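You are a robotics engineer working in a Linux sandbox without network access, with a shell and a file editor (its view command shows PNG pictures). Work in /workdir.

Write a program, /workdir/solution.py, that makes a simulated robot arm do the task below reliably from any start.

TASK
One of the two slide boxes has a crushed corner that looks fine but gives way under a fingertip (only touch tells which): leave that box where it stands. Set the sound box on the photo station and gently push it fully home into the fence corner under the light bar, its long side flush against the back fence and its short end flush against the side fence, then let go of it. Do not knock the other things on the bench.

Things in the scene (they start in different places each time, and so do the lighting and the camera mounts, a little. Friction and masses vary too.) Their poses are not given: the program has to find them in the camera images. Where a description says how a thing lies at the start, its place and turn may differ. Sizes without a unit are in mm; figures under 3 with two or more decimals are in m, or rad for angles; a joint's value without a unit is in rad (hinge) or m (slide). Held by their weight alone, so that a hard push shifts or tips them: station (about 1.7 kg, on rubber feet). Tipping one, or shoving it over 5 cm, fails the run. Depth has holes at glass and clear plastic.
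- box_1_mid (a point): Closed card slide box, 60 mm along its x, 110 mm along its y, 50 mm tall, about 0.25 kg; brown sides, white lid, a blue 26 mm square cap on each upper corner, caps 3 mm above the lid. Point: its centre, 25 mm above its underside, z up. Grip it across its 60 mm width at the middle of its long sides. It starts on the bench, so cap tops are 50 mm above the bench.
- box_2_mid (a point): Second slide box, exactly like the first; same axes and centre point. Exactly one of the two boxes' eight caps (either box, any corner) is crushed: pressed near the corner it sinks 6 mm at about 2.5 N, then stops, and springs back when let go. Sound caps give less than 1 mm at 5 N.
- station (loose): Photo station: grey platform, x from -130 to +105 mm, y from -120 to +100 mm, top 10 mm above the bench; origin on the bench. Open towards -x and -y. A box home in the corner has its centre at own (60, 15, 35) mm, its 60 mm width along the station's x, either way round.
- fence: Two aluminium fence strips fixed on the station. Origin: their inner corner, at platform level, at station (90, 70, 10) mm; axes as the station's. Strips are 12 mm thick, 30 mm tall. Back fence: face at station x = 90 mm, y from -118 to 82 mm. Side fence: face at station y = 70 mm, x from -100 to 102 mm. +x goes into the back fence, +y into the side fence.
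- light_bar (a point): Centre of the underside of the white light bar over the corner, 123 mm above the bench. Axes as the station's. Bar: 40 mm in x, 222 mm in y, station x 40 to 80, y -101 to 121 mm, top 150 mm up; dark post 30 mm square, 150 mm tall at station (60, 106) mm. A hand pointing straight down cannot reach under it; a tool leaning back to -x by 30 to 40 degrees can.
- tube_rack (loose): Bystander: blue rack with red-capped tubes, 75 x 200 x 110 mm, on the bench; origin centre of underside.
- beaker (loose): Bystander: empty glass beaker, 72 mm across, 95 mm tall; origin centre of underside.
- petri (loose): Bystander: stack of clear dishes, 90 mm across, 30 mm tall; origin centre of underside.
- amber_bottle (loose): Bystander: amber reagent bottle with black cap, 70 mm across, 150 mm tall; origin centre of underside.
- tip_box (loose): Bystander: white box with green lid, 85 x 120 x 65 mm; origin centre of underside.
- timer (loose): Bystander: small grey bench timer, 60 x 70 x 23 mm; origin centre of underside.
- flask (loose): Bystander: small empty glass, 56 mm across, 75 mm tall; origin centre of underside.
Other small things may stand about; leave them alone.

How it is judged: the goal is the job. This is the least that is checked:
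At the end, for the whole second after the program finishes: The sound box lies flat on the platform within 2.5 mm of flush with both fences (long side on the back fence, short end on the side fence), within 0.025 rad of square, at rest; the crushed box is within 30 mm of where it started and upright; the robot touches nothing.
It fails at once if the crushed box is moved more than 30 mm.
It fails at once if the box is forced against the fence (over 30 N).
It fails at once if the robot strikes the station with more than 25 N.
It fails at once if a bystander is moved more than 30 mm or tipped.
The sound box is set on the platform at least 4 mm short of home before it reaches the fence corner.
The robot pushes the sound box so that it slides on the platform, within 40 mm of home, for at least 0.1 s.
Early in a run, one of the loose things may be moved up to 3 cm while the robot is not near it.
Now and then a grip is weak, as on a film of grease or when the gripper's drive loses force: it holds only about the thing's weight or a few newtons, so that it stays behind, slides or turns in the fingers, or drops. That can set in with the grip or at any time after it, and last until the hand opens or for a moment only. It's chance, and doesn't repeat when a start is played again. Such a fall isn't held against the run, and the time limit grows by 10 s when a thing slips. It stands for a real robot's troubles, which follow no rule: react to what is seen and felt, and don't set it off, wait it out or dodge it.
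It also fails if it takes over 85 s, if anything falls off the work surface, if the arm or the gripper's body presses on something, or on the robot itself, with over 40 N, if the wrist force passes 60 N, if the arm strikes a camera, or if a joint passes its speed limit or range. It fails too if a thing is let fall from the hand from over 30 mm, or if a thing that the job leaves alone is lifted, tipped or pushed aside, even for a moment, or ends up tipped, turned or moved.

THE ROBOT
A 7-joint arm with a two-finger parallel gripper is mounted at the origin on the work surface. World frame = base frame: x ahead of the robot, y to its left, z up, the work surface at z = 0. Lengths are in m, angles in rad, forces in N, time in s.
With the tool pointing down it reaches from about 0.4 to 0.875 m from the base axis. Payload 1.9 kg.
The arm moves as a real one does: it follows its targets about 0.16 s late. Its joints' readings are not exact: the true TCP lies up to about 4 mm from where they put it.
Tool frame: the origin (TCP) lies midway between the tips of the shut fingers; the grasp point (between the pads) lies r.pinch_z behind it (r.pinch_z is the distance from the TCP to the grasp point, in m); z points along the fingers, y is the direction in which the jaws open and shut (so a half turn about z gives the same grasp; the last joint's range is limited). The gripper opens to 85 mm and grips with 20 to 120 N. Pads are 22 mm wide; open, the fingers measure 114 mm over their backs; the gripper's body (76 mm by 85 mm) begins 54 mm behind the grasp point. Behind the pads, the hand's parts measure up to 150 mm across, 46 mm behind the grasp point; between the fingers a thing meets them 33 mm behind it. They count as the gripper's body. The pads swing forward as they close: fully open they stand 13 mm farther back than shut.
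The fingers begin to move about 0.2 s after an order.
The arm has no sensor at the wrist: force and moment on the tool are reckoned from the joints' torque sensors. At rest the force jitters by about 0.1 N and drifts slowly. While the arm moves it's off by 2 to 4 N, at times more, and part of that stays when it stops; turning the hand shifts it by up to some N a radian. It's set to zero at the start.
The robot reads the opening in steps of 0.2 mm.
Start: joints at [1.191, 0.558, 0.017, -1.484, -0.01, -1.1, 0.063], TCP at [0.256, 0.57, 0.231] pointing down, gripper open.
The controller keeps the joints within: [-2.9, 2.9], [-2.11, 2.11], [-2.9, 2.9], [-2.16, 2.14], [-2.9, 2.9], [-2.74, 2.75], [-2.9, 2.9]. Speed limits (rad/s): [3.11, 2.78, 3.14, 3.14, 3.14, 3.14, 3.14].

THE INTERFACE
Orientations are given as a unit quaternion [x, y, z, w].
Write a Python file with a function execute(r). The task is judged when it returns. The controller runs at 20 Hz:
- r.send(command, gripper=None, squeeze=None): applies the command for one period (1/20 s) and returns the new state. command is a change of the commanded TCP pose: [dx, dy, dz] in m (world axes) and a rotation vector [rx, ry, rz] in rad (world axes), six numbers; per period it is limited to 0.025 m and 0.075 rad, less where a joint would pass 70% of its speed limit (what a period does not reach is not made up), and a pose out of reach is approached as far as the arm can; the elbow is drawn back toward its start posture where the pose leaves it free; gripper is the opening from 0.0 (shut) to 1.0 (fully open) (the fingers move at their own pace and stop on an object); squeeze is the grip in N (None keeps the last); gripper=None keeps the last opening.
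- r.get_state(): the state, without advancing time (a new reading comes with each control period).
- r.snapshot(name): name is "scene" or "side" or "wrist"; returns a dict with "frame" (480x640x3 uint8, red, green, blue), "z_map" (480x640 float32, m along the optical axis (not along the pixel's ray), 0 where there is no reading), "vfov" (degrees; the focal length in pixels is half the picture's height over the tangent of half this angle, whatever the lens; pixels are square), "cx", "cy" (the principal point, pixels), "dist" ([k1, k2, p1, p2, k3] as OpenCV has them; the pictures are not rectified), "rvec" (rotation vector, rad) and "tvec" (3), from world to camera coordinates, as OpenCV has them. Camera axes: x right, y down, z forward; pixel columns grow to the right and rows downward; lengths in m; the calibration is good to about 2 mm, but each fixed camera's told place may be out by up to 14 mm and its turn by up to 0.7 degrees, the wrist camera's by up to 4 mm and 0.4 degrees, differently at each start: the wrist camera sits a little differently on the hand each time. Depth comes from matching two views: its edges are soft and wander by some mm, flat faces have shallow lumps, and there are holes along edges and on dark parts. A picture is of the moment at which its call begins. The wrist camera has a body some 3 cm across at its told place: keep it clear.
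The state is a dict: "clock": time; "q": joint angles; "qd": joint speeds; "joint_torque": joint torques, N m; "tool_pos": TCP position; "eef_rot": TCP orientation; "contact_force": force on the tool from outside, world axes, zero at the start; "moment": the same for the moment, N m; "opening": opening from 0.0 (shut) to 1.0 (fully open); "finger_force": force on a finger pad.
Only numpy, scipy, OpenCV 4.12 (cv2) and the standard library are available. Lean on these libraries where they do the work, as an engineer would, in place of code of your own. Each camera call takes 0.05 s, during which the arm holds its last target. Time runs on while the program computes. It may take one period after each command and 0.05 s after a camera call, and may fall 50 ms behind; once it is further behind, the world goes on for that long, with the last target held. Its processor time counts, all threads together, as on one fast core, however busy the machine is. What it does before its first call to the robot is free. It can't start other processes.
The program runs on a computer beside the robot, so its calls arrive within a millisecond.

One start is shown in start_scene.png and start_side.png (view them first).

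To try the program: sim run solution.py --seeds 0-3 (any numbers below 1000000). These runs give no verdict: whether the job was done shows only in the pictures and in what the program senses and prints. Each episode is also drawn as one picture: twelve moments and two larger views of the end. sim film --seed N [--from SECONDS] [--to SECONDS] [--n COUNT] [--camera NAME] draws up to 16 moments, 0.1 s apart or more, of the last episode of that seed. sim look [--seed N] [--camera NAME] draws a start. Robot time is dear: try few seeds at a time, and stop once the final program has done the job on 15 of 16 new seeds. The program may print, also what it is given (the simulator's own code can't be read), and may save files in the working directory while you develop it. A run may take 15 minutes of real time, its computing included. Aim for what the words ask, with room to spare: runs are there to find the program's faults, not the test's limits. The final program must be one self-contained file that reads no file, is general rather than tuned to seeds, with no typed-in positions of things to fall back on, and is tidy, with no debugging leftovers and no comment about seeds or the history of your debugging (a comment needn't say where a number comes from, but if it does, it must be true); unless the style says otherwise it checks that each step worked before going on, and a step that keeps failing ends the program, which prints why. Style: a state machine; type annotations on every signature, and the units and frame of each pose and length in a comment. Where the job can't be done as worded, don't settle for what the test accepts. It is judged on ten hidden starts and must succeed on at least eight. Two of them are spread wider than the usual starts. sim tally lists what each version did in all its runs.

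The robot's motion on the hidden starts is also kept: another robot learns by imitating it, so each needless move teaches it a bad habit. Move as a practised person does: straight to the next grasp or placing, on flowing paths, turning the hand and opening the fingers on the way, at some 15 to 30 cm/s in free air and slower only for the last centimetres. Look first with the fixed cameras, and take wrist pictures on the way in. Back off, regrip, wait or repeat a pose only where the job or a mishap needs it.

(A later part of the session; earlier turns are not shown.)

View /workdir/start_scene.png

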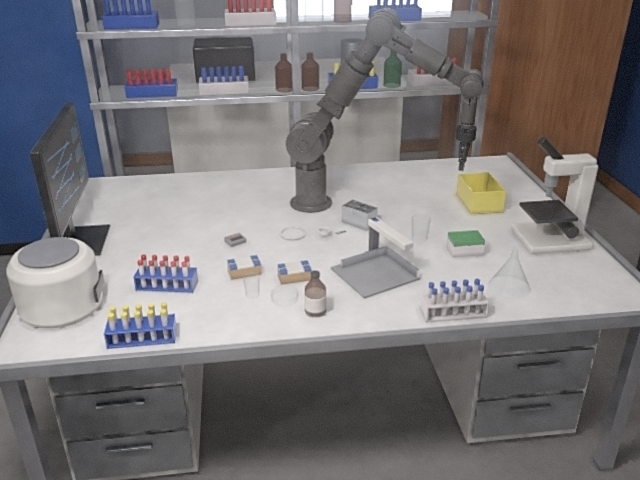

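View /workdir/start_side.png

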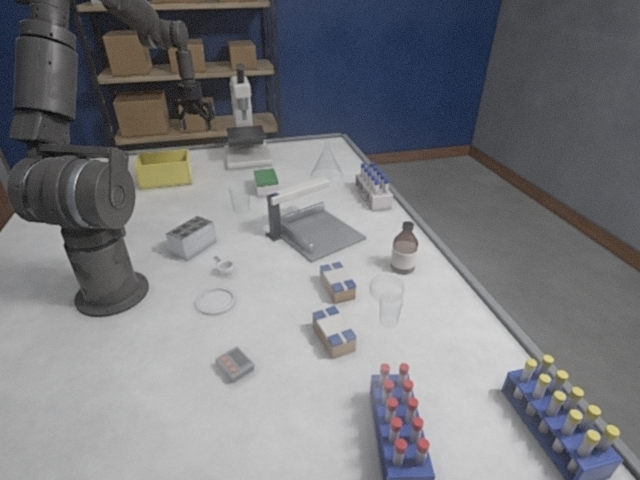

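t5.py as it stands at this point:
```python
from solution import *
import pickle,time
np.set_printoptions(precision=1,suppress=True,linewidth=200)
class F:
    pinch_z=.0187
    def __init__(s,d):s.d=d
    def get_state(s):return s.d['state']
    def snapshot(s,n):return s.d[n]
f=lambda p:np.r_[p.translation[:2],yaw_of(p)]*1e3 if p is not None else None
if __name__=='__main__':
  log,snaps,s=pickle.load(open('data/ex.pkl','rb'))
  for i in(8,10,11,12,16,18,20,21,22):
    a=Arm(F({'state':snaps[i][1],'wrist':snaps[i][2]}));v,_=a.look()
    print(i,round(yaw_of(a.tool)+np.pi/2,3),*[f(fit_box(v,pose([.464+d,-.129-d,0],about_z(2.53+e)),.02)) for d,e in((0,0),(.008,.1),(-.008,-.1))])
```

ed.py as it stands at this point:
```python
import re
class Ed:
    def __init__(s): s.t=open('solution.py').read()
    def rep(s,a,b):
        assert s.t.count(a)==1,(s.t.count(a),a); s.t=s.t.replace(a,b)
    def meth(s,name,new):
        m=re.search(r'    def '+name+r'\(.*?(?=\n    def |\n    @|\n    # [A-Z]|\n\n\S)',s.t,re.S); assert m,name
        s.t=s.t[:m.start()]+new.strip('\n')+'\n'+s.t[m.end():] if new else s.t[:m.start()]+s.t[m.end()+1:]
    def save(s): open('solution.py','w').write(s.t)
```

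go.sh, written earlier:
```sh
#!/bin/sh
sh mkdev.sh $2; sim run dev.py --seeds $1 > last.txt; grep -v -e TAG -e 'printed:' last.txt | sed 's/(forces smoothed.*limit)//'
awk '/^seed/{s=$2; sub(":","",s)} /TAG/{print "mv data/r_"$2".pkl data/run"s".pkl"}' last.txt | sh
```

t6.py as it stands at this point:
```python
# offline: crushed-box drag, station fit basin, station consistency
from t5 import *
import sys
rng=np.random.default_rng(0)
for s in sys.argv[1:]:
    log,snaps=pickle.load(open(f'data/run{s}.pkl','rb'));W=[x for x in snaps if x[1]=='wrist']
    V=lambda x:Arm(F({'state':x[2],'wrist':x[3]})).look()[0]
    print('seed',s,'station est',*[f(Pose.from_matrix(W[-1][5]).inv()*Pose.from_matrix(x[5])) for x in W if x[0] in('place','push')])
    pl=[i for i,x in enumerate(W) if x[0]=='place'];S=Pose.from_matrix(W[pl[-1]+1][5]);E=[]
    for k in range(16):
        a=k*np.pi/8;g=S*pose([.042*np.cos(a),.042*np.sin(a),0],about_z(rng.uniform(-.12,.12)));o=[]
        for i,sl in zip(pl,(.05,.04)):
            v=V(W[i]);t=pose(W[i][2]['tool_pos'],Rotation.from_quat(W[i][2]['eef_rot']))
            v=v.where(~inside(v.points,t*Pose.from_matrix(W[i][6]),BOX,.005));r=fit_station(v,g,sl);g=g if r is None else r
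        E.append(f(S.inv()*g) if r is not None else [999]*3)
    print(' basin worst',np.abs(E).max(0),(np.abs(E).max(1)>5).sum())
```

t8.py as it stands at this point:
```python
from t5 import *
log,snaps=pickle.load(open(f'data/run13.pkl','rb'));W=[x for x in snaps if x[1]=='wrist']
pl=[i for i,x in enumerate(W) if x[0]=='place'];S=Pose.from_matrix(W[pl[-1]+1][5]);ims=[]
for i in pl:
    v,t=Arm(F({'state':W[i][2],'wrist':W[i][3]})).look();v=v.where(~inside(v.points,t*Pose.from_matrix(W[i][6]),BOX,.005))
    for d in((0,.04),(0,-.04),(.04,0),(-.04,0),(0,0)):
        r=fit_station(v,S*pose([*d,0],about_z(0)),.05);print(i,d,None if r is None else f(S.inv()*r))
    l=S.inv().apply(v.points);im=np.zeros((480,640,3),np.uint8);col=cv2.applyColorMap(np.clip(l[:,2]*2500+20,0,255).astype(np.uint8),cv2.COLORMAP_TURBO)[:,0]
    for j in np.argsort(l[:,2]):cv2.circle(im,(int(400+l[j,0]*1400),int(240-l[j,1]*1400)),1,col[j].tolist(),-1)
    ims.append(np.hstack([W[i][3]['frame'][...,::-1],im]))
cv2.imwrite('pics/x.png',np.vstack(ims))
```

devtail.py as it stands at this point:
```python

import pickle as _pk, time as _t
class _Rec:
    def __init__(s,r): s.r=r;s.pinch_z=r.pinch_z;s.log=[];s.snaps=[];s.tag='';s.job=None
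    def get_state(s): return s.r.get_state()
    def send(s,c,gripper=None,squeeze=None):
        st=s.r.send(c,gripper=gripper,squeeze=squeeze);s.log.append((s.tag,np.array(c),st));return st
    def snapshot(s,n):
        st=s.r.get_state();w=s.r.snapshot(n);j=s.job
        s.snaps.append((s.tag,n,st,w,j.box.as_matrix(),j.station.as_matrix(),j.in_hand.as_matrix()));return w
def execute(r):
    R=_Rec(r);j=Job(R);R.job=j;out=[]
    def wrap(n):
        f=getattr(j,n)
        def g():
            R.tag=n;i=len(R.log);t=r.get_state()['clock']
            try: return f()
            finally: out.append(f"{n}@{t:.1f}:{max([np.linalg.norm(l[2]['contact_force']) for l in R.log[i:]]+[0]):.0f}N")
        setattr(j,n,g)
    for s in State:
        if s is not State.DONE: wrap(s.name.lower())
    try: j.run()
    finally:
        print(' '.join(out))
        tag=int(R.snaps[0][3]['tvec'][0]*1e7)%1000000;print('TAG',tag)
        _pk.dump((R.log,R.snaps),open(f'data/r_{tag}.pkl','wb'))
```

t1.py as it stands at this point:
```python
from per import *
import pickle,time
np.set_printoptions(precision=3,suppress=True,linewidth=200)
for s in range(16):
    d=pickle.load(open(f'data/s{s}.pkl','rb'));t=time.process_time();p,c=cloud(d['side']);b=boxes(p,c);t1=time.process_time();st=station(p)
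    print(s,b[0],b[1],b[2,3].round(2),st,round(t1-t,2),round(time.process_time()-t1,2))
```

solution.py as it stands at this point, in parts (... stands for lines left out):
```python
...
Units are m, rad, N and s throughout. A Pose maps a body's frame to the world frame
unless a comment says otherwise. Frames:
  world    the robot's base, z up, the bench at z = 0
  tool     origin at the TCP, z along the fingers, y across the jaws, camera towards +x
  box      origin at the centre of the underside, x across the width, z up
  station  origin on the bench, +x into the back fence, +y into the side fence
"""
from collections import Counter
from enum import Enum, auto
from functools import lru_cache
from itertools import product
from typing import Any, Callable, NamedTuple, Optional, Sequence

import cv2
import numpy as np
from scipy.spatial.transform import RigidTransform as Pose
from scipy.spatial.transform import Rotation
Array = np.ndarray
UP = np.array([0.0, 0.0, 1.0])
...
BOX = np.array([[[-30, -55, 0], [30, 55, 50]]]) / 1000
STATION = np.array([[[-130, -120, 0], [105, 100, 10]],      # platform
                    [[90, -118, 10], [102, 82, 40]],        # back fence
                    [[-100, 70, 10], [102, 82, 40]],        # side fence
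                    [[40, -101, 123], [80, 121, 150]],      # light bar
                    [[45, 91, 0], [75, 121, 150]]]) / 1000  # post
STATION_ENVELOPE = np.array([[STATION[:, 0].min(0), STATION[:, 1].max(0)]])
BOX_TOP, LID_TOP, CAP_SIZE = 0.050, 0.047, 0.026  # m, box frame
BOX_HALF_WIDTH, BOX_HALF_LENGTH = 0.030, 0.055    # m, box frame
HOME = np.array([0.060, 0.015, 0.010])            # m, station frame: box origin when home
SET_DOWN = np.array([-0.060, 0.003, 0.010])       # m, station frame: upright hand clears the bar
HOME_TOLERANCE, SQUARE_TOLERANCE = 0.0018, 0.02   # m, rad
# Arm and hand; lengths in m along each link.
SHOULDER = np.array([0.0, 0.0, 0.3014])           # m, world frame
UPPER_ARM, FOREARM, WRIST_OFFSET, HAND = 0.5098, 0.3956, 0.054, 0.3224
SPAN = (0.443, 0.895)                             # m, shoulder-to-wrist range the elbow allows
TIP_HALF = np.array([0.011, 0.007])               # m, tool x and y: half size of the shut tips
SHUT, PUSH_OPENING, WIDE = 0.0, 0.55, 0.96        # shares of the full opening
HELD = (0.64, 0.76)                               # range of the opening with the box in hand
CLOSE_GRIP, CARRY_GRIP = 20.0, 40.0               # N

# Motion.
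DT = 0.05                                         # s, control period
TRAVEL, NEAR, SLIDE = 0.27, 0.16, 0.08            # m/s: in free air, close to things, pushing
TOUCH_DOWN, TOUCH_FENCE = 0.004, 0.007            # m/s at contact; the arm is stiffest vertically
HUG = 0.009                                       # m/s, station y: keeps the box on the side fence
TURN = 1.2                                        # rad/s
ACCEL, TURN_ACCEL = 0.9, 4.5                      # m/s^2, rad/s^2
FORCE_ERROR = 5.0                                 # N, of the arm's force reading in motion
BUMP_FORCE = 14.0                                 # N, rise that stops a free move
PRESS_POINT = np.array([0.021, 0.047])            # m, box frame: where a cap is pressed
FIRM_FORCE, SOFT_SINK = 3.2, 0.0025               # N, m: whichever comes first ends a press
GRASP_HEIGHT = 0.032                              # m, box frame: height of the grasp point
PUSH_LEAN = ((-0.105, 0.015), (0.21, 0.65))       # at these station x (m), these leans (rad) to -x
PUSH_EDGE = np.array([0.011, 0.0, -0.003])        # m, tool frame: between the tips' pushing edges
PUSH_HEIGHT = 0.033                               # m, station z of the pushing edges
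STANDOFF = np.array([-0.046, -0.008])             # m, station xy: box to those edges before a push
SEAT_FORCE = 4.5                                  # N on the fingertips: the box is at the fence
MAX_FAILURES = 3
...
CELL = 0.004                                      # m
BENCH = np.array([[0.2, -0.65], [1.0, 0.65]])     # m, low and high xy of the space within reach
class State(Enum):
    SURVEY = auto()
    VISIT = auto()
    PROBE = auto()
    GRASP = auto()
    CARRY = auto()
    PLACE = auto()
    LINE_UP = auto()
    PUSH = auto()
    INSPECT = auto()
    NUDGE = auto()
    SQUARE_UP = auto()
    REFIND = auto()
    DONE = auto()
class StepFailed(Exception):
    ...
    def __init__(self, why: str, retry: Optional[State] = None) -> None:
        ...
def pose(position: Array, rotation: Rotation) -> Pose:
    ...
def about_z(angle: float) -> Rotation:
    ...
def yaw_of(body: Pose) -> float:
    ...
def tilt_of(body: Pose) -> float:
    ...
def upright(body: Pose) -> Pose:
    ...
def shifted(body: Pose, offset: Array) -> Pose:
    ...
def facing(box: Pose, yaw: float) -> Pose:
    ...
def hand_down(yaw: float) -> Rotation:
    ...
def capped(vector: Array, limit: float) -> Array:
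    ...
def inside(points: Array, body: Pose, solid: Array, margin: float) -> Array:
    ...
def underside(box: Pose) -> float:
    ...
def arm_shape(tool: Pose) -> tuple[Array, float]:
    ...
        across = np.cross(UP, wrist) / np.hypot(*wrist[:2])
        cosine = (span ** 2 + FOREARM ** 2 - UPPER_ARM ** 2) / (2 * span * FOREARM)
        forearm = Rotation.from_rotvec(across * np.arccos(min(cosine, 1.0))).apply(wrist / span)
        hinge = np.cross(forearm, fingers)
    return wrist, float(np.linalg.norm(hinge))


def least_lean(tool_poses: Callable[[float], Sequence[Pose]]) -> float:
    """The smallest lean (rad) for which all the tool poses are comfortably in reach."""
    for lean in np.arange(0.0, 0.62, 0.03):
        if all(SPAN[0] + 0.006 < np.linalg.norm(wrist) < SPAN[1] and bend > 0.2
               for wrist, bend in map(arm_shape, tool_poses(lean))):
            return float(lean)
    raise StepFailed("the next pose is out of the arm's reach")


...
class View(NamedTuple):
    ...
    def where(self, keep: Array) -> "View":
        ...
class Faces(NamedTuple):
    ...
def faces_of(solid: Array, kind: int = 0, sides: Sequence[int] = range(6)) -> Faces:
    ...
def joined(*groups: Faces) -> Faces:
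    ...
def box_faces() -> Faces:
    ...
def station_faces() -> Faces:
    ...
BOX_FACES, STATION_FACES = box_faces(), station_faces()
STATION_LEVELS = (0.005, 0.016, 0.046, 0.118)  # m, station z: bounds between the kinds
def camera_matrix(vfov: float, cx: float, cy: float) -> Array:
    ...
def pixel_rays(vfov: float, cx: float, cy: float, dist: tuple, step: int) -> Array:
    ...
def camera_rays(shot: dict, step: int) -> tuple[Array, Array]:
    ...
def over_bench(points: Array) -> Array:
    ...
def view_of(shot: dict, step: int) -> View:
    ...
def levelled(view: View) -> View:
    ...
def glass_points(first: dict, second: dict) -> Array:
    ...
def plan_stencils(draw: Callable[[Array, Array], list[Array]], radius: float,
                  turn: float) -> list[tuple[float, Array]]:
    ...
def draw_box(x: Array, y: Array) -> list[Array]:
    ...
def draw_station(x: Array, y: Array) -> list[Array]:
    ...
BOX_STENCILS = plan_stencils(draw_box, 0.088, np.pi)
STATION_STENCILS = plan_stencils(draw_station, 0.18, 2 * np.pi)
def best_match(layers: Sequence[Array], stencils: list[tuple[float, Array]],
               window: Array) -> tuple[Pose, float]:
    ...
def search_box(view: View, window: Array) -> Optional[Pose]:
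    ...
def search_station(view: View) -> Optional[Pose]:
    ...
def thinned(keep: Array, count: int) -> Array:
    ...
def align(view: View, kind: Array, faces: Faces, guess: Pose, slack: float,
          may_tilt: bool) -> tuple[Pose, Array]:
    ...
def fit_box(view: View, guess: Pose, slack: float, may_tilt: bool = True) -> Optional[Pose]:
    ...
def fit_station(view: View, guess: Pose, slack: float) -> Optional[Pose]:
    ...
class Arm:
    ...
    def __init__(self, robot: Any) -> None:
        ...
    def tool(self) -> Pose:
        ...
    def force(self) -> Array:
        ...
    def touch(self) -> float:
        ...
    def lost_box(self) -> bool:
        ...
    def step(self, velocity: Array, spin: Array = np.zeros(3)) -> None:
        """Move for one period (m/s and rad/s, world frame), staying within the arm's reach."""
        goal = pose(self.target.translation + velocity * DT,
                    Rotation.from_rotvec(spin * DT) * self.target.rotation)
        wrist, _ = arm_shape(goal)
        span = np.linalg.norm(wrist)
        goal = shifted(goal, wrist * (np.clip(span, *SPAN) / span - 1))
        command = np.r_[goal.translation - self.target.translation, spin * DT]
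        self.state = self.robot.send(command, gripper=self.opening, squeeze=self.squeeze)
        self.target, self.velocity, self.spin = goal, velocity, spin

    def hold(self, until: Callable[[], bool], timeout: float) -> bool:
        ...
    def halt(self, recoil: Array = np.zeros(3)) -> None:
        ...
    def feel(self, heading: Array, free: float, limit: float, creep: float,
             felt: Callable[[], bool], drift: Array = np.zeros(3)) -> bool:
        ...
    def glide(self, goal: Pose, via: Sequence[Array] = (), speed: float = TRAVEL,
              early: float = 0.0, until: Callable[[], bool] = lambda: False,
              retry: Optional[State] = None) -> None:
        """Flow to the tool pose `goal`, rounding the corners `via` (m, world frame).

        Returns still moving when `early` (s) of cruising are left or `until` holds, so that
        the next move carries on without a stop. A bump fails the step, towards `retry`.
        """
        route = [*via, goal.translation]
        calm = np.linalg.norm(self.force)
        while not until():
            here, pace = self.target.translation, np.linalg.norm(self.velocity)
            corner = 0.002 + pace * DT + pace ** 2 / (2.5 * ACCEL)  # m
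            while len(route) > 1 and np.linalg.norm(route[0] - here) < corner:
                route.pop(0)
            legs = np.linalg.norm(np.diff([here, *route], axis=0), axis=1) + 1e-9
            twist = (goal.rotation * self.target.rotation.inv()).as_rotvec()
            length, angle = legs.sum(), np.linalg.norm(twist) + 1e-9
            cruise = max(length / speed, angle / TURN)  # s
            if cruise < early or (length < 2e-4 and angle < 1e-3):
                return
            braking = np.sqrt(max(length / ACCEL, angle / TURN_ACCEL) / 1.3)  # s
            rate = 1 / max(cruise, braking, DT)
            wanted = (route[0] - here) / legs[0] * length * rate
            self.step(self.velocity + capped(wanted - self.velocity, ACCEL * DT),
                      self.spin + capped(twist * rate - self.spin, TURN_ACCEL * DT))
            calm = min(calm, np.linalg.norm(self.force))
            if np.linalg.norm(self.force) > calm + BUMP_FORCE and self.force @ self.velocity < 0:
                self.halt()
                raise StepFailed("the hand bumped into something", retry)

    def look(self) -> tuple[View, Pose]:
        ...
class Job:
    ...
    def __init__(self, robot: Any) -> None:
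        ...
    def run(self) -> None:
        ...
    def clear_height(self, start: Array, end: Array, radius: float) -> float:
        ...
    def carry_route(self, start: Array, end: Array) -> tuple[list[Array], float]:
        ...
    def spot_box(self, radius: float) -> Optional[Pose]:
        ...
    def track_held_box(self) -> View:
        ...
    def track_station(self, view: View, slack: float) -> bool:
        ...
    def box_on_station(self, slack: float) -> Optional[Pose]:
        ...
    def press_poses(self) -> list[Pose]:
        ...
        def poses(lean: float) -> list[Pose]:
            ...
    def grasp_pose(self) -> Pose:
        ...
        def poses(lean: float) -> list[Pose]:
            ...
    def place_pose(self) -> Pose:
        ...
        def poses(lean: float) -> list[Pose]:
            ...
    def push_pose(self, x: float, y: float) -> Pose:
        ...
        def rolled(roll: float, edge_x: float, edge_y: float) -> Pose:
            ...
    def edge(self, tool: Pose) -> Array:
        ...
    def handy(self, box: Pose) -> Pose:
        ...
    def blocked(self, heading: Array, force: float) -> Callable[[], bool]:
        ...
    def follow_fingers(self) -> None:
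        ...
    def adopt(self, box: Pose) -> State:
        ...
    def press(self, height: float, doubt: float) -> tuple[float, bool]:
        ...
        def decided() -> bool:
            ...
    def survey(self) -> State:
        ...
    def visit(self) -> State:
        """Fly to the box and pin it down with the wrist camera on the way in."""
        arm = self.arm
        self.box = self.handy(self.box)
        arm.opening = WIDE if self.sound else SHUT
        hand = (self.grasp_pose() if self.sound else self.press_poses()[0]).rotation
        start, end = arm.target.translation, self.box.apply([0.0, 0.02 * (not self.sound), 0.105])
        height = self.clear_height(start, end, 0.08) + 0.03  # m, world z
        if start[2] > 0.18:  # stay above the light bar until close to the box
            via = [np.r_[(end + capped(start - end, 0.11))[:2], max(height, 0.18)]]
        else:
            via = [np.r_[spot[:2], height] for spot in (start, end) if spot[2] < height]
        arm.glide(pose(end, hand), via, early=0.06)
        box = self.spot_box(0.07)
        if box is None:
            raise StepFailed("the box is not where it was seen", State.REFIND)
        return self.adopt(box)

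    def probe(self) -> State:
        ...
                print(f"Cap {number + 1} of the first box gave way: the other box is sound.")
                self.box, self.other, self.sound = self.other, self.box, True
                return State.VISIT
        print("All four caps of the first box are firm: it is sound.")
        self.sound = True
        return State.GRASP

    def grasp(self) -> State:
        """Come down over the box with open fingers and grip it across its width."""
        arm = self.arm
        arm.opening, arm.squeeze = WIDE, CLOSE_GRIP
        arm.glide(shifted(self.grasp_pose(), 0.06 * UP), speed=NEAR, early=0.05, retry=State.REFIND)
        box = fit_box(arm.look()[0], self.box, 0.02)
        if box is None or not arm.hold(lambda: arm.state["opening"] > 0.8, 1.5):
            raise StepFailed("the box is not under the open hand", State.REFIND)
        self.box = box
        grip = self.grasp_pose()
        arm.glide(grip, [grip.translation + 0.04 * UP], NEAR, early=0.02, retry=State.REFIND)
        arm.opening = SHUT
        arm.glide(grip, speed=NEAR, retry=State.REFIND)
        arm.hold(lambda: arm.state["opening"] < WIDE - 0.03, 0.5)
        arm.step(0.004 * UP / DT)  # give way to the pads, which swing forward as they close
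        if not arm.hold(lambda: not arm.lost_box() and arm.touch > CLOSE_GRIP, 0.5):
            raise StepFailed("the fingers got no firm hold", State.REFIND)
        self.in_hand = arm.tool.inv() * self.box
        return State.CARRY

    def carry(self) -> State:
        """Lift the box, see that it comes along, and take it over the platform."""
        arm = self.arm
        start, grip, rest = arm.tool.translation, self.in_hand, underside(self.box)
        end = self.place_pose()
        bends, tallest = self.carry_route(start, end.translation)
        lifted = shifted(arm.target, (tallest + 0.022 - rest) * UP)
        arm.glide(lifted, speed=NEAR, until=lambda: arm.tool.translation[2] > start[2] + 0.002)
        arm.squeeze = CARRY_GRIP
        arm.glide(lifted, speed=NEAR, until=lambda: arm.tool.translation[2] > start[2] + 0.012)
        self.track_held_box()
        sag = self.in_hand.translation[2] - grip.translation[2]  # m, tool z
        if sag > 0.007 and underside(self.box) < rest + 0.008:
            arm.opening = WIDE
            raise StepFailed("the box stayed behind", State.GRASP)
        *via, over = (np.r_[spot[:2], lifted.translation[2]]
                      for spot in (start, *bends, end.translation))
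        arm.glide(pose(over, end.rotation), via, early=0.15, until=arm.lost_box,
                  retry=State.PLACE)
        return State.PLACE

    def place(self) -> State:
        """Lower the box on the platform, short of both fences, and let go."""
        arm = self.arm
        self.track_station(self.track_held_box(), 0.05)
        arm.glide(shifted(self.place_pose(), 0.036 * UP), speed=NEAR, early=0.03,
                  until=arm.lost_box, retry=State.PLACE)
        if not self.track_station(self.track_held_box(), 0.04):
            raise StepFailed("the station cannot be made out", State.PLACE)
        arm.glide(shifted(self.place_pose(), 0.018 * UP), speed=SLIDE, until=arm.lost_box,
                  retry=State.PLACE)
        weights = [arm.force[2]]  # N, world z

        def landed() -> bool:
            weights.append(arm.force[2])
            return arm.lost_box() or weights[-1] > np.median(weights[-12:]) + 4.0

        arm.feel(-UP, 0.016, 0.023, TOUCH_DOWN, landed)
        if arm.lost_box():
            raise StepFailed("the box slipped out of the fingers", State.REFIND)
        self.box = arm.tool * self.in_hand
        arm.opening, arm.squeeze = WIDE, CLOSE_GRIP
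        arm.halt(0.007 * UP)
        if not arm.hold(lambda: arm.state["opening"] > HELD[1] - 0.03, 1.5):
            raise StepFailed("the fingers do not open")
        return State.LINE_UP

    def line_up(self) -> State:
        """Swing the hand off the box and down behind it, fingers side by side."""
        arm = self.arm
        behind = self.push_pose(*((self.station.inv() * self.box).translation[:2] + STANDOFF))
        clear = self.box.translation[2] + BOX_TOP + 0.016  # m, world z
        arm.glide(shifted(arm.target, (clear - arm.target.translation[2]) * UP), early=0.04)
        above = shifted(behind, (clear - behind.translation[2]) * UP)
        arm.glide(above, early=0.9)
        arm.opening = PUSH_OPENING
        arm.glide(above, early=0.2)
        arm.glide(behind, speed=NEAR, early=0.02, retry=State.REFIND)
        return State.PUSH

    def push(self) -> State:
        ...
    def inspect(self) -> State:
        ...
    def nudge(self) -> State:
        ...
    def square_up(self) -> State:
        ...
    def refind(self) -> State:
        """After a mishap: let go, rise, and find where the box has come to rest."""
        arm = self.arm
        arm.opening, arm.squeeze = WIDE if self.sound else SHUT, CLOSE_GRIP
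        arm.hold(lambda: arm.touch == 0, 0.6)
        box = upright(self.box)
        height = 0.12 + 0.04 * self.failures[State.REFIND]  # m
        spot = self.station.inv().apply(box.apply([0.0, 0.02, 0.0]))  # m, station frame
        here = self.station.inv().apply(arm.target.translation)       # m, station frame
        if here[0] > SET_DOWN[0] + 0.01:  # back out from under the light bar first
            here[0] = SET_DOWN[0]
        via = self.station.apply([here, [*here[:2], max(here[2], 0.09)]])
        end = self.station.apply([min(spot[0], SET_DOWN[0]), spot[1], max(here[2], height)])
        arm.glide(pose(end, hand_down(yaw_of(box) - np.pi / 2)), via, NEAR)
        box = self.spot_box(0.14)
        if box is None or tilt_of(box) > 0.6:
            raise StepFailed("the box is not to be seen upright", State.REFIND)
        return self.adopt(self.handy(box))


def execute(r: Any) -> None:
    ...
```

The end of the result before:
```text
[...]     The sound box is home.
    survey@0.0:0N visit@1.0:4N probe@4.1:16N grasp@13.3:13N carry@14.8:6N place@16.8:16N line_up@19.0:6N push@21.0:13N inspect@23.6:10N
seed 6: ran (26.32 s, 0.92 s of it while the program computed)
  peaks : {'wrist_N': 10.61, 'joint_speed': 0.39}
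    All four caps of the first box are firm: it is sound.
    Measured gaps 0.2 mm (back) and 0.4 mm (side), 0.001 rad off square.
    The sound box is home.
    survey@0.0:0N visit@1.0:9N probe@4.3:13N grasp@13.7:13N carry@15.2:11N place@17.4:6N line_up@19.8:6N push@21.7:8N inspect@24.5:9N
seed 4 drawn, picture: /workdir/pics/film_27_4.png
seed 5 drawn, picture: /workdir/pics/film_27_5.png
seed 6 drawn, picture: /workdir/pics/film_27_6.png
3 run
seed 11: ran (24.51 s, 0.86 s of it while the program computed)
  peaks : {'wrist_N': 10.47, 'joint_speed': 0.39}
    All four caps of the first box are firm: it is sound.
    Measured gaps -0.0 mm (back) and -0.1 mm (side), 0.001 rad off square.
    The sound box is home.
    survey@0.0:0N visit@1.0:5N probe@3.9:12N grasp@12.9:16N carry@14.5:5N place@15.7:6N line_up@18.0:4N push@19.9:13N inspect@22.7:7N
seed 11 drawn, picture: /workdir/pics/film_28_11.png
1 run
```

```bash
cd /workdir; sed -i "s/    try: j.run()/    try: j.run();R.tag='end';R.snapshot('side');R.snapshot('scene')/" devtail.py
cat > chk.py <<'E'
from t5 import *
import sys
ims=[]
for s in sys.argv[1:]:
    log,sn=pickle.load(open(f'data/run{s}.pkl','rb'))
    j=Job(F({'state':sn[0][2],'side':sn[0][3],'scene':sn[1][3]}));j.survey();v=levelled(view_of(sn[-2][3],1));o=[]
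    for b in(j.box,j.other):
        n=fit_box(v,b,.03,False)
        if n is not None:o.append(f(b.inv()*n))
    n=fit_station(v.where(~inside(v.points,j.station*Pose.from_translation(HOME),BOX,.004)),j.station,.02)
    print(s,'left box moved',o,'station',None if n is None else f(j.station.inv()*n))
    a,b=(cv2.GaussianBlur(x[3]['frame'],(3,3),0).astype(float) for x in(sn[0],sn[-2]));b*=np.median(a)/np.median(b)
    im=(b[...,::-1]*.6);im[...,2]+=np.clip(abs(a-b).max(2)-8,0,40)*6;im=np.clip(im,0,255).astype(np.uint8)[120:,100:560].copy();cv2.putText(im,s,(5,25),0,1,(0,255,0),2);ims.append(im)
while len(ims)%4:ims.append(ims[0]*0)
cv2.imwrite('pics/x.png',np.vstack([np.hstack(ims[i:i+4]) for i in range(0,len(ims),4)]))
E
sh go.sh 16-23 | grep -v drawn; python3 chk.py 16 17 18 19 20 21 22 23
```

View /workdir/pics/x.png

```text
seed 16: ran (28.71 s, 0.91 s of it while the program computed)
  peaks : {'wrist_N': 12.14, 'joint_speed': 0.38}
    Cap 4 of the first box gave way: the other box is sound.
    Measured gaps -0.0 mm (back) and 0.2 mm (side), -0.001 rad off square.
    The sound box is home.
    survey@0.0:0N visit@1.0:4N probe@4.2:15N visit@14.3:8N grasp@16.5:9N carry@17.8:8N place@19.7:9N line_up@22.1:7N push@24.0:10N inspect@26.8:7N
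seed 17: ran (25.54 s, 0.89 s of it while the program computed)
  peaks : {'wrist_N': 11.01, 'joint_speed': 0.38}
    All four caps of the first box are firm: it is sound.
    Measured gaps -0.1 mm (back) and -0.3 mm (side), 0.001 rad off square.
    The sound box is home.
    survey@0.0:0N visit@1.0:6N probe@3.6:15N grasp@13.1:18N carry@14.7:7N place@16.3:6N line_up@18.8:5N push@20.8:8N inspect@23.6:7N
seed 18: ran (25.67 s, 0.92 s of it while the program computed)
  peaks : {'wrist_N': 13.89, 'joint_speed': 0.39}
    All four caps of the first box are firm: it is sound.
    Measured gaps -0.2 mm (back) and -0.0 mm (side), -0.000 rad off square.
    The sound box is home.
    survey@0.0:0N visit@1.0:3N probe@3.7:9N grasp@13.9:17N carry@15.5:4N place@16.9:18N line_up@19.0:5N push@20.9:7N inspect@23.7:2N
seed 19: ran (25.27 s, 0.92 s of it while the program computed)
  peaks : {'wrist_N': 12.43, 'joint_speed': 0.4}
    All four caps of the first box are firm: it is sound.
    Measured gaps -0.6 mm (back) and 0.2 mm (side), -0.002 rad off square.
    The sound box is home.
    survey@0.0:0N visit@1.0:6N probe@4.1:12N grasp@13.5:12N carry@15.1:9N place@16.7:7N line_up@18.6:5N push@20.6:7N inspect@23.3:4N
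seed 20: ran (25.96 s, 0.86 s of it while the program computed)
  peaks : {'wrist_N': 12.94, 'joint_speed': 0.39}
    All four caps of the first box are firm: it is sound.
    Measured gaps 0.3 mm (back) and 0.1 mm (side), 0.001 rad off square.
    The sound box is home.
    survey@0.0:0N visit@1.0:8N probe@4.4:18N grasp@13.5:16N carry@15.1:7N place@17.0:12N line_up@19.4:7N push@21.3:9N inspect@24.0:7N
seed 21: ran (25.21 s, 0.86 s of it while the program computed)
  peaks : {'wrist_N': 12.75, 'joint_speed': 0.4}
    All four caps of the first box are firm: it is sound.
    Measured gaps -0.0 mm (back) and 0.1 mm (side), -0.000 rad off square.
    The sound box is home.
    survey@0.0:0N visit@1.0:4N probe@3.8:15N grasp@13.1:11N carry@14.7:6N place@16.2:6N line_up@18.5:4N push@20.5:6N inspect@23.2:5N
seed 22: ran (24.1 s, 0.85 s of it while the program computed)
  peaks : {'wrist_N': 10.34, 'joint_speed': 0.41}
    All four caps of the first box are firm: it is sound.
    Measured gaps -0.4 mm (back) and 0.8 mm (side), -0.002 rad off square.
    The sound box is home.
    survey@0.0:0N visit@0.9:3N probe@3.5:12N grasp@12.6:15N carry@14.1:5N place@15.6:9N line_up@17.4:4N push@19.3:8N inspect@22.1:3N
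seed 23: ran (28.48 s, 0.83 s of it while the program computed)
  peaks : {'wrist_N': 13.56, 'joint_speed': 0.39}
    Cap 4 of the first box gave way: the other box is sound.
    Measured gaps 0.3 mm (back) and -0.1 mm (side), 0.000 rad off square.
    The sound box is home.
    survey@0.0:0N visit@0.9:6N probe@3.9:16N visit@14.3:4N grasp@15.6:7N carry@16.8:8N place@19.4:19N line_up@21.9:7N push@23.8:7N inspect@26.5:7N
8 run
16 left box moved [array([  0.5,  -0.8, -18. ])] station None
17 left box moved [array([-0.1,  0.3, 16.1])] station [ 13.5 -17.7  -1.1]
18 left box moved [array([  0.9,  -0.3, -15.3])] station None
19 left box moved [array([ 0.3,  0.5, -8.8])] station None
20 left box moved [array([0.2, 0.1, 9.3])] station None
21 left box moved [array([ 0.7,  0. , -4.5])] station None
22 left box moved [array([  0.2,  -0.1, -19.7])] station None
23 left box moved [array([  0.1,   0.7, -16.3])] station None
```

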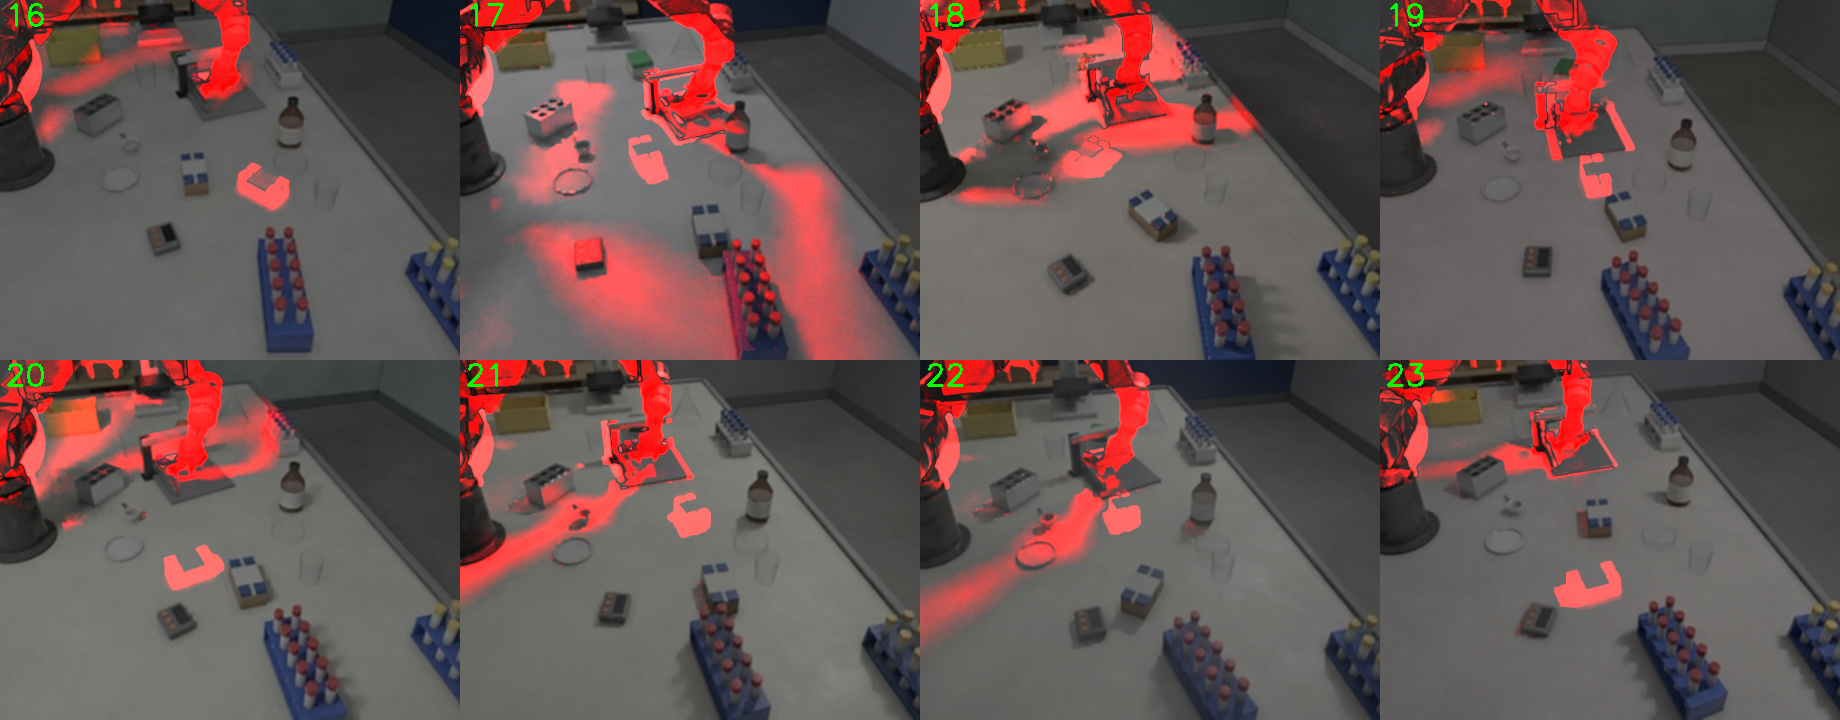

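```bash
cd /workdir; python3 t6.py 17 18 19 21 23; mkdir -p keep; cp data/run*.pkl keep/; cat > inj_swap.py <<'E'

_sv,_pr=Job.survey,Job.probe
def _s(self):
    n=_sv(self);self.box,self.other=self.other,self.box;return n
def _p(self):
    _pr(self);return State.DONE
Job.survey,Job.probe=_s,_p
E
sh go.sh 17-22 inj_swap.py | grep -v -e drawn -e home; cp keep/*.pkl data/
```

```text
seed 17 station est [-14.8  14.9  14.1] [-0.8 -3.4  0.4] [ 0.4 -3.2  1.3] [ 0.4 -1.   0.8]
 basin worst [0.  0.1 1.9] 0
seed 18 station est [ 4.  15.7  3. ] [2.4 1.8 6. ] [3.1 2.3 4.2] [ 2.3 -0.4  1.7]
 basin worst [0.1 0.1 1.7] 0
seed 19 station est [  0.6 -29.3   3.6] [ 3.6 -1.1 -4.9] [ 3.7 -1.2 -2.3] [ 2.4 -0.9 -2.2]
 basin worst [0.1 0.3 0.9] 0
seed 21 station est [-0.4 16.  -7.7] [-0.1 -0.8  3.7] [ 0.1 -1.   3.1] [ 0.1 -0.3  1.3]
 basin worst [0.  0.3 3.7] 0
seed 23 station est [11.  -7.6 12.2] [2.5 1.4 1.1] [2.8 1.7 2.1] [ 1.4 -0.4  2.3]
 basin worst [0.1 0.2 0.9] 0
seed 17: ran (16.75 s, 0.9 s of it while the program computed)
  peaks : {'wrist_N': 10.5, 'joint_speed': 0.24}
    Cap 4 of the first box gave way: the other box is sound.
    survey@0.0:0N visit@1.0:4N probe@5.0:13N
seed 18: ran (12.24 s, 0.89 s of it while the program computed)
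  peaks : {'wrist_N': 5.17, 'joint_speed': 0.2}
    Cap 2 of the first box gave way: the other box is sound.
    survey@0.0:0N visit@1.0:6N probe@4.5:8N
seed 19: ran (11.94 s, 0.89 s of it while the program computed)
  peaks : {'wrist_N': 4.49, 'joint_speed': 0.19}
    Cap 2 of the first box gave way: the other box is sound.
    survey@0.0:0N visit@1.0:5N probe@4.5:4N
seed 20: ran (16.29 s, 0.89 s of it while the program computed)
  peaks : {'wrist_N': 9.08, 'joint_speed': 0.25}
    Cap 4 of the first box gave way: the other box is sound.
    survey@0.0:0N visit@1.0:6N probe@4.8:13N
seed 21: ran (16.41 s, 0.86 s of it while the program computed)
  peaks : {'wrist_N': 7.16, 'joint_speed': 0.23}
    Cap 4 of the first box gave way: the other box is sound.
    survey@0.0:0N visit@1.0:5N probe@4.9:10N
seed 22: ran (15.91 s, 0.86 s of it while the program computed)
  peaks : {'wrist_N': 10.02, 'joint_speed': 0.22}
    Cap 4 of the first box gave way: the other box is sound.
    survey@0.0:0N visit@1.0:4N probe@4.7:12N
6 run
```

```bash
cd /workdir; python3 - <<'E'
from ed import Ed
e=Ed()
e.rep("from collections import Counter","from collections import Counter, deque")
e.rep('''def least_lean(''','''def within_reach(tool: Pose) -> Pose:
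    """The nearest tool pose of the same orientation that the elbow allows."""
    wrist, _ = arm_shape(tool)
    span = np.linalg.norm(wrist)
    return shifted(tool, wrist * (np.clip(span, *SPAN) / span - 1))


def least_lean(''')
e.rep('''        goal = pose(self.target.translation + velocity * DT,
                    Rotation.from_rotvec(spin * DT) * self.target.rotation)
        wrist, _ = arm_shape(goal)
        span = np.linalg.norm(wrist)
        goal = shifted(goal, wrist * (np.clip(span, *SPAN) / span - 1))
''','''        goal = within_reach(pose(self.target.translation + velocity * DT,
                                 Rotation.from_rotvec(spin * DT) * self.target.rotation))
''')
e.rep('''        route = [*via, goal.translation]
        calm = np.linalg.norm(self.force)
        while not until():
            here, pace''','''        stops, forces = [*via, goal.translation], deque([np.linalg.norm(self.force)], maxlen=8)
        deadline = self.state["clock"] + 10.0
        while not until():
            route = [within_reach(pose(stop, self.target.rotation)).translation for stop in stops]
            route[-1] = within_reach(goal).translation
            here, pace''')
e.rep("                route.pop(0)\n","                del route[0], stops[0]\n")
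e.rep('''            calm = min(calm, np.linalg.norm(self.force))
            if np.linalg.norm(self.force) > calm + BUMP_FORCE and self.force @ self.velocity < 0:
                self.halt()
                raise StepFailed("the hand bumped into something", retry)
''','''            forces.append(np.linalg.norm(self.force))
            if forces[-1] > min(forces) + BUMP_FORCE and self.force @ self.velocity < 0:
                self.halt()
                raise StepFailed("the hand bumped into something", retry)
            if self.state["clock"] > deadline:
                raise StepFailed("the hand does not get to its goal", retry)
''')
e.rep("BUMP_FORCE = 14.0 ","BUMP_FORCE = 12.0 ")
e.rep("start, end = arm.target.translation, self.box.apply([0.0, 0.02 * (not self.sound), 0.105])","spot = np.zeros(2) if self.sound else 0.7 * PRESS_POINT  # m, box frame\n        start, end = arm.target.translation, self.box.apply([*spot, 0.105])  # m, world frame")
e.meth('grasp','''
    def grasp(self) -> State:
        """Come down over the box with open fingers and grip it across its width."""
        arm = self.arm
        arm.opening, arm.squeeze = WIDE, CLOSE_GRIP
        above = shifted(self.grasp_pose(), 0.06 * UP)
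        if np.linalg.norm((above.translation - arm.target.translation)[:2]) > 0.008:
            arm.glide(above, speed=NEAR, early=0.05, retry=State.REFIND)
        if not arm.hold(lambda: arm.state["opening"] > 0.8, 1.5):
            raise StepFailed("the fingers do not open")
        box = fit_box(arm.look()[0], self.box, 0.02)
        if box is None:
            raise StepFailed("the box is not under the open hand", State.REFIND)
        self.box = box
        grip = self.grasp_pose()
        height = min(arm.target.translation[2] - grip.translation[2], 0.04)  # m, world z
        arm.glide(grip, [grip.translation + height * UP], NEAR, early=0.02, retry=State.REFIND)
        arm.opening = SHUT
        arm.glide(grip, speed=NEAR, retry=State.REFIND)
        arm.hold(lambda: False, FINGER_DELAY)
        arm.step(0.004 * UP / DT)  # give way to the pads, which swing forward as they close
        if not arm.hold(lambda: not arm.lost_box() and arm.touch > CLOSE_GRIP, 0.35):
            raise StepFailed("the fingers got no firm hold",
                             State.REFIND if arm.lost_box() else State.GRASP)
        self.in_hand = arm.tool.inv() * self.box
        return State.CARRY
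''')
e.rep('''        if np.linalg.norm((above.translation - arm.target.translation)[:2]) > 0.008:
''','''        way = above.translation - arm.target.translation  # m, world frame
        if np.hypot(*way[:2]) > 0.008 or way[2] < 0:  # else the fingers straddle the box already
''')
e.rep("CLOSE_GRIP, CARRY_GRIP =","FINGER_DELAY = 0.2                                # s from an order until the fingers move\nCLOSE_GRIP, CARRY_GRIP =")
e.rep('''            arm.opening = WIDE
            raise StepFailed("the box stayed''','''            arm.opening = WIDE
            arm.halt()
            raise StepFailed("the box stayed''')
e.rep('''        arm.glide(shifted(self.place_pose(), 0.018 * UP), speed=SLIDE, until=arm.lost_box,
                  retry=State.PLACE)
''','''        arm.glide(shifted(self.place_pose(), 0.014 * UP), speed=SLIDE, until=arm.lost_box,
                  retry=State.PLACE)
        self.track_held_box()
        drop = arm.target.translation[2] - self.place_pose().translation[2]  # m, world z
        if drop < 0.004:
            arm.halt(0.01 * UP)
            raise StepFailed("the box has slid down in the fingers", State.PLACE)
''')
e.rep("arm.feel(-UP, 0.016, 0.023, TOUCH_DOWN, landed)","arm.feel(-UP, drop - 0.002, drop + 0.006, TOUCH_DOWN, landed)")
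e.rep('''        arm.glide(shifted(arm.target, (clear - arm.target.translation[2]) * UP), early=0.04)''','''        arm.glide(shifted(arm.target, max(clear - arm.target.translation[2], 0) * UP), early=0.04)''')
e.rep('''        return self.adopt(self.handy(box))
''','''        on_station = self.station.inv() * facing(box, yaw_of(self.station))
        back, side, below = HOME - on_station.translation  # m, station frame
        if (tilt_of(box) < 0.04 and abs(below) < 0.004 and abs(yaw_of(on_station)) < 0.3
                and back < 0.14 and side < 0.035):
            self.box = box
            return State.LINE_UP
        if on_station.translation[0] > SET_DOWN[0] + 0.02:
            raise StepFailed("the box lies askew, too near the light bar to be gripped")
        return self.adopt(self.handy(box))
''')
e.save()
E
cat > inj_fault.py <<'E'

# development fault injection
_send=_Rec.send;_F={'n':0,'on':False,'done':False,'t':0}
def _fs(s,c,gripper=None,squeeze=None):
    j=s.job;F=_F;fake=None
    if MODE in('weak','stay') and not F['done']:
        if s.tag=='grasp' and gripper==0: F['on']=True
        if F['on'] and gripper>0: F['on']=False;F['done']=True
        if F['on']: gripper=.735;fake=2. if MODE=='weak' else 21.
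    if MODE in('edge','bench','plat') and not F['done'] and s.tag in('carry','place'):
        x=j.station.inv().apply(j.arm.tool.translation)
        if {'edge':x[0]>-.175,'bench':x[0]>-.29,'plat':x[0]>-.075}[MODE] and x[2]>.03: F['on']=True
        if F['on']:
            F['t']+=1;gripper=.85 if F['t']<5 else 0.
    st=_send(s,c,gripper,squeeze)
    if fake and st['opening']<.75: st=dict(st,finger_force=fake)
    if MODE in('edge','bench','plat') and F['on'] and not F['done'] and F['t']<8: st=dict(st,opening=.7)
    if F['t']>=8 or (F['t'] and s.tag=='refind'):F['done']=True
    return st
_Rec.send=_fs
_cr=Job.carry_route
Job.carry_route=lambda self,a,b:([],.004) if MODE in('edge','bench','plat') and not _F['done'] else _cr(self,a,b)
_gp,_g=Job.grasp_pose,Job.grasp
def _gp2(self):
    g=_gp(self);return shifted(g*Pose.from_rotation(Rotation.from_euler('y',TURNED)),.009*UP) if MODE=='turn' else g
def _g2(self):
    n=_g(self)
    if MODE=='turn': self.in_hand=shifted(_gp(self),.004*UP).inv()*self.box
    return n
Job.grasp_pose,Job.grasp=_gp2,_g2
_sv=Job.survey
def _s(self):
    n=_sv(self);self.sound=True;return n   # only used on starts whose near box is known sound
Job.survey=_s
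E
t(){ (cat inj_fault.py; echo "MODE='$1';TURNED=${3:-0}") > inj.py; echo "== $1"; sh go.sh $2 inj.py | grep -v '^1 run'; }
t weak 18; t stay 19; t edge 21; t bench 20; t plat 22; t turn 17 0.3
cat > t9.py <<'E'
from t5 import *
import solution
for s in list(range(24)):
    if s<16:d=pickle.load(open(f'data/s{s}.pkl','rb'))
    else: sn=pickle.load(open(f'keep/run{s}.pkl','rb'))[1];d={'state':sn[0][2],'side':sn[0][3],'scene':sn[1][3]}
    sc=[];bm=best_match
    def b2(*a): r=bm(*a);sc.append((round(r[1],2),f(r[0])[:2].round()));return r
    solution.best_match=b2;j=Job(F(d));j.survey();v=levelled(view_of(d['side'],1));v=v.where(v.points[:,2]>.02)
    for b,so in((j.box,BOX),(j.other,BOX),(j.station,STATION[1:])):v=v.where(~inside(v.points,b,so,.013))
    search_box(v,BENCH);print(s,[x[0] for x in sc],sc[-1][1])
E
python3 t9.py
```

```text
== weak
seed 18: ran (15.9 s, 0.85 s of it while the program computed)
  peaks : {'wrist_N': 16.96, 'joint_speed': 0.38}
    GRASP: the fingers got no firm hold; going to GRASP
    Measured gaps -0.2 mm (back) and -0.1 mm (side), 0.000 rad off square.
    The sound box is home.
    survey@0.0:0N visit@0.9:3N grasp@3.5:2N grasp@5.0:21N carry@5.8:18N place@7.2:9N line_up@9.2:4N push@11.1:8N inspect@13.9:3N
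seed 18 drawn, picture: /workdir/pics/film_43_18.png
== stay
seed 19: ran (16.4 s, 0.85 s of it while the program computed)
  peaks : {'wrist_N': 14.3, 'joint_speed': 0.41}
    CARRY: the box stayed behind; going to GRASP
    Measured gaps -0.5 mm (back) and -0.1 mm (side), -0.000 rad off square.
    The sound box is home.
    survey@0.0:0N visit@0.9:5N grasp@3.9:4N carry@5.0:5N grasp@5.4:21N carry@6.2:12N place@7.8:7N line_up@9.8:7N push@11.7:8N inspect@14.4:4N
seed 19 drawn, picture: /workdir/pics/film_44_19.png
== edge
seed 21: ran (14.52 s, 0.97 s of it while the program computed)
  peaks : {'wrist_N': 6.86, 'joint_speed': 0.39}
    PLACE: the box slipped out of the fingers; going to REFIND
    Measured gaps 0.1 mm (back) and 0.3 mm (side), -0.000 rad off square.
    The sound box is home.
    survey@0.0:0N visit@1.0:4N grasp@3.9:3N carry@5.0:5N place@6.5:3N refind@6.9:5N line_up@7.7:5N push@9.6:7N inspect@12.5:6N
seed 21 drawn, picture: /workdir/pics/film_45_21.png
== bench
seed 20: ran (19.59 s, 0.94 s of it while the program computed)
  peaks : {'wrist_N': 13.25, 'joint_speed': 0.38}
    PLACE: the box slipped out of the fingers; going to REFIND
    Measured gaps 0.4 mm (back) and -0.2 mm (side), 0.001 rad off square.
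    The sound box is home.
    survey@0.0:0N visit@1.0:7N grasp@4.3:18N carry@5.5:12N place@7.1:0N refind@7.2:8N grasp@8.5:19N carry@9.8:14N place@10.8:15N line_up@13.0:6N push@14.9:9N inspect@17.6:6N
seed 20 drawn, picture: /workdir/pics/film_46_20.png
== plat
seed 22: stopped at 7.02 s: the force at the wrist passed 60 N (7.02 s, 0.86 s of it while the program computed)
  peaks : {'wrist_N': 60.49, 'joint_speed': 0.42}
    PLACE: the box slipped out of the fingers; going to REFIND
    survey@0.0:0N visit@1.0:3N grasp@3.5:15N carry@4.7:9N place@6.2:17N refind@7.0:66N
seed 22 drawn, picture: /workdir/pics/film_47_22.png
== turn
seed 17: stopped at 4.47 s: the force at the wrist passed 60 N (4.47 s, 0.79 s of it while the program computed)
  peaks : {'wrist_N': 66.97, 'joint_speed': 0.2}
    survey@0.0:0N visit@0.9:7N grasp@3.6:66N
seed 17 drawn, picture: /workdir/pics/film_48_17.png
0 [0.83, 0.92, 0.88, 0.43] [546. 464.]
1 [0.77, 0.92, 0.89, 0.4] [538. 496.]
2 [0.78, 0.59, 0.52, 0.38] [526. 504.]
3 [0.79, 0.89, 0.8, 0.43] [498. 460.]
4 [0.74, 0.92, 0.87, 0.43] [534. 512.]
5 [0.73, 0.89, 0.88, 0.27] [862. 292.]
6 [0.72, 0.93, 0.92, 0.25] [870. 288.]
7 [0.79, 0.93, 0.87, 0.22] [854. 292.]
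8 [0.77, 0.91, 0.88, 0.31] [518. 452.]
9 [0.76, 0.91, 0.89, 0.45] [514. 508.]
10 [0.79, 0.91, 0.8, 0.42] [518. 452.]
11 [0.77, 0.88, 0.85, 0.41] [538. 460.]
12 [0.81, 0.9, 0.86, 0.23] [854. 292.]
13 [0.8, 0.89, 0.59, 0.42] [510. 524.]
14 [0.75, 0.9, 0.84, 0.41] [470. 488.]
15 [0.81, 0.92, 0.87, 0.44] [554. 492.]
16 [0.74, 0.91, 0.85, 0.23] [866. 276.]
17 [0.73, 0.9, 0.8, 0.39] [526. 496.]
18 [0.78, 0.92, 0.92, 0.21] [862. 300.]
19 [0.77, 0.91, 0.87, 0.34] [514. 476.]
20 [0.75, 0.92, 0.9, 0.24] [862. 284.]
21 [0.75, 0.93, 0.87, 0.25] [862. 280.]
22 [0.73, 0.89, 0.8, 0.19] [862. 280.]
23 [0.72, 0.95, 0.81, 0.25] [846. 280.]
```

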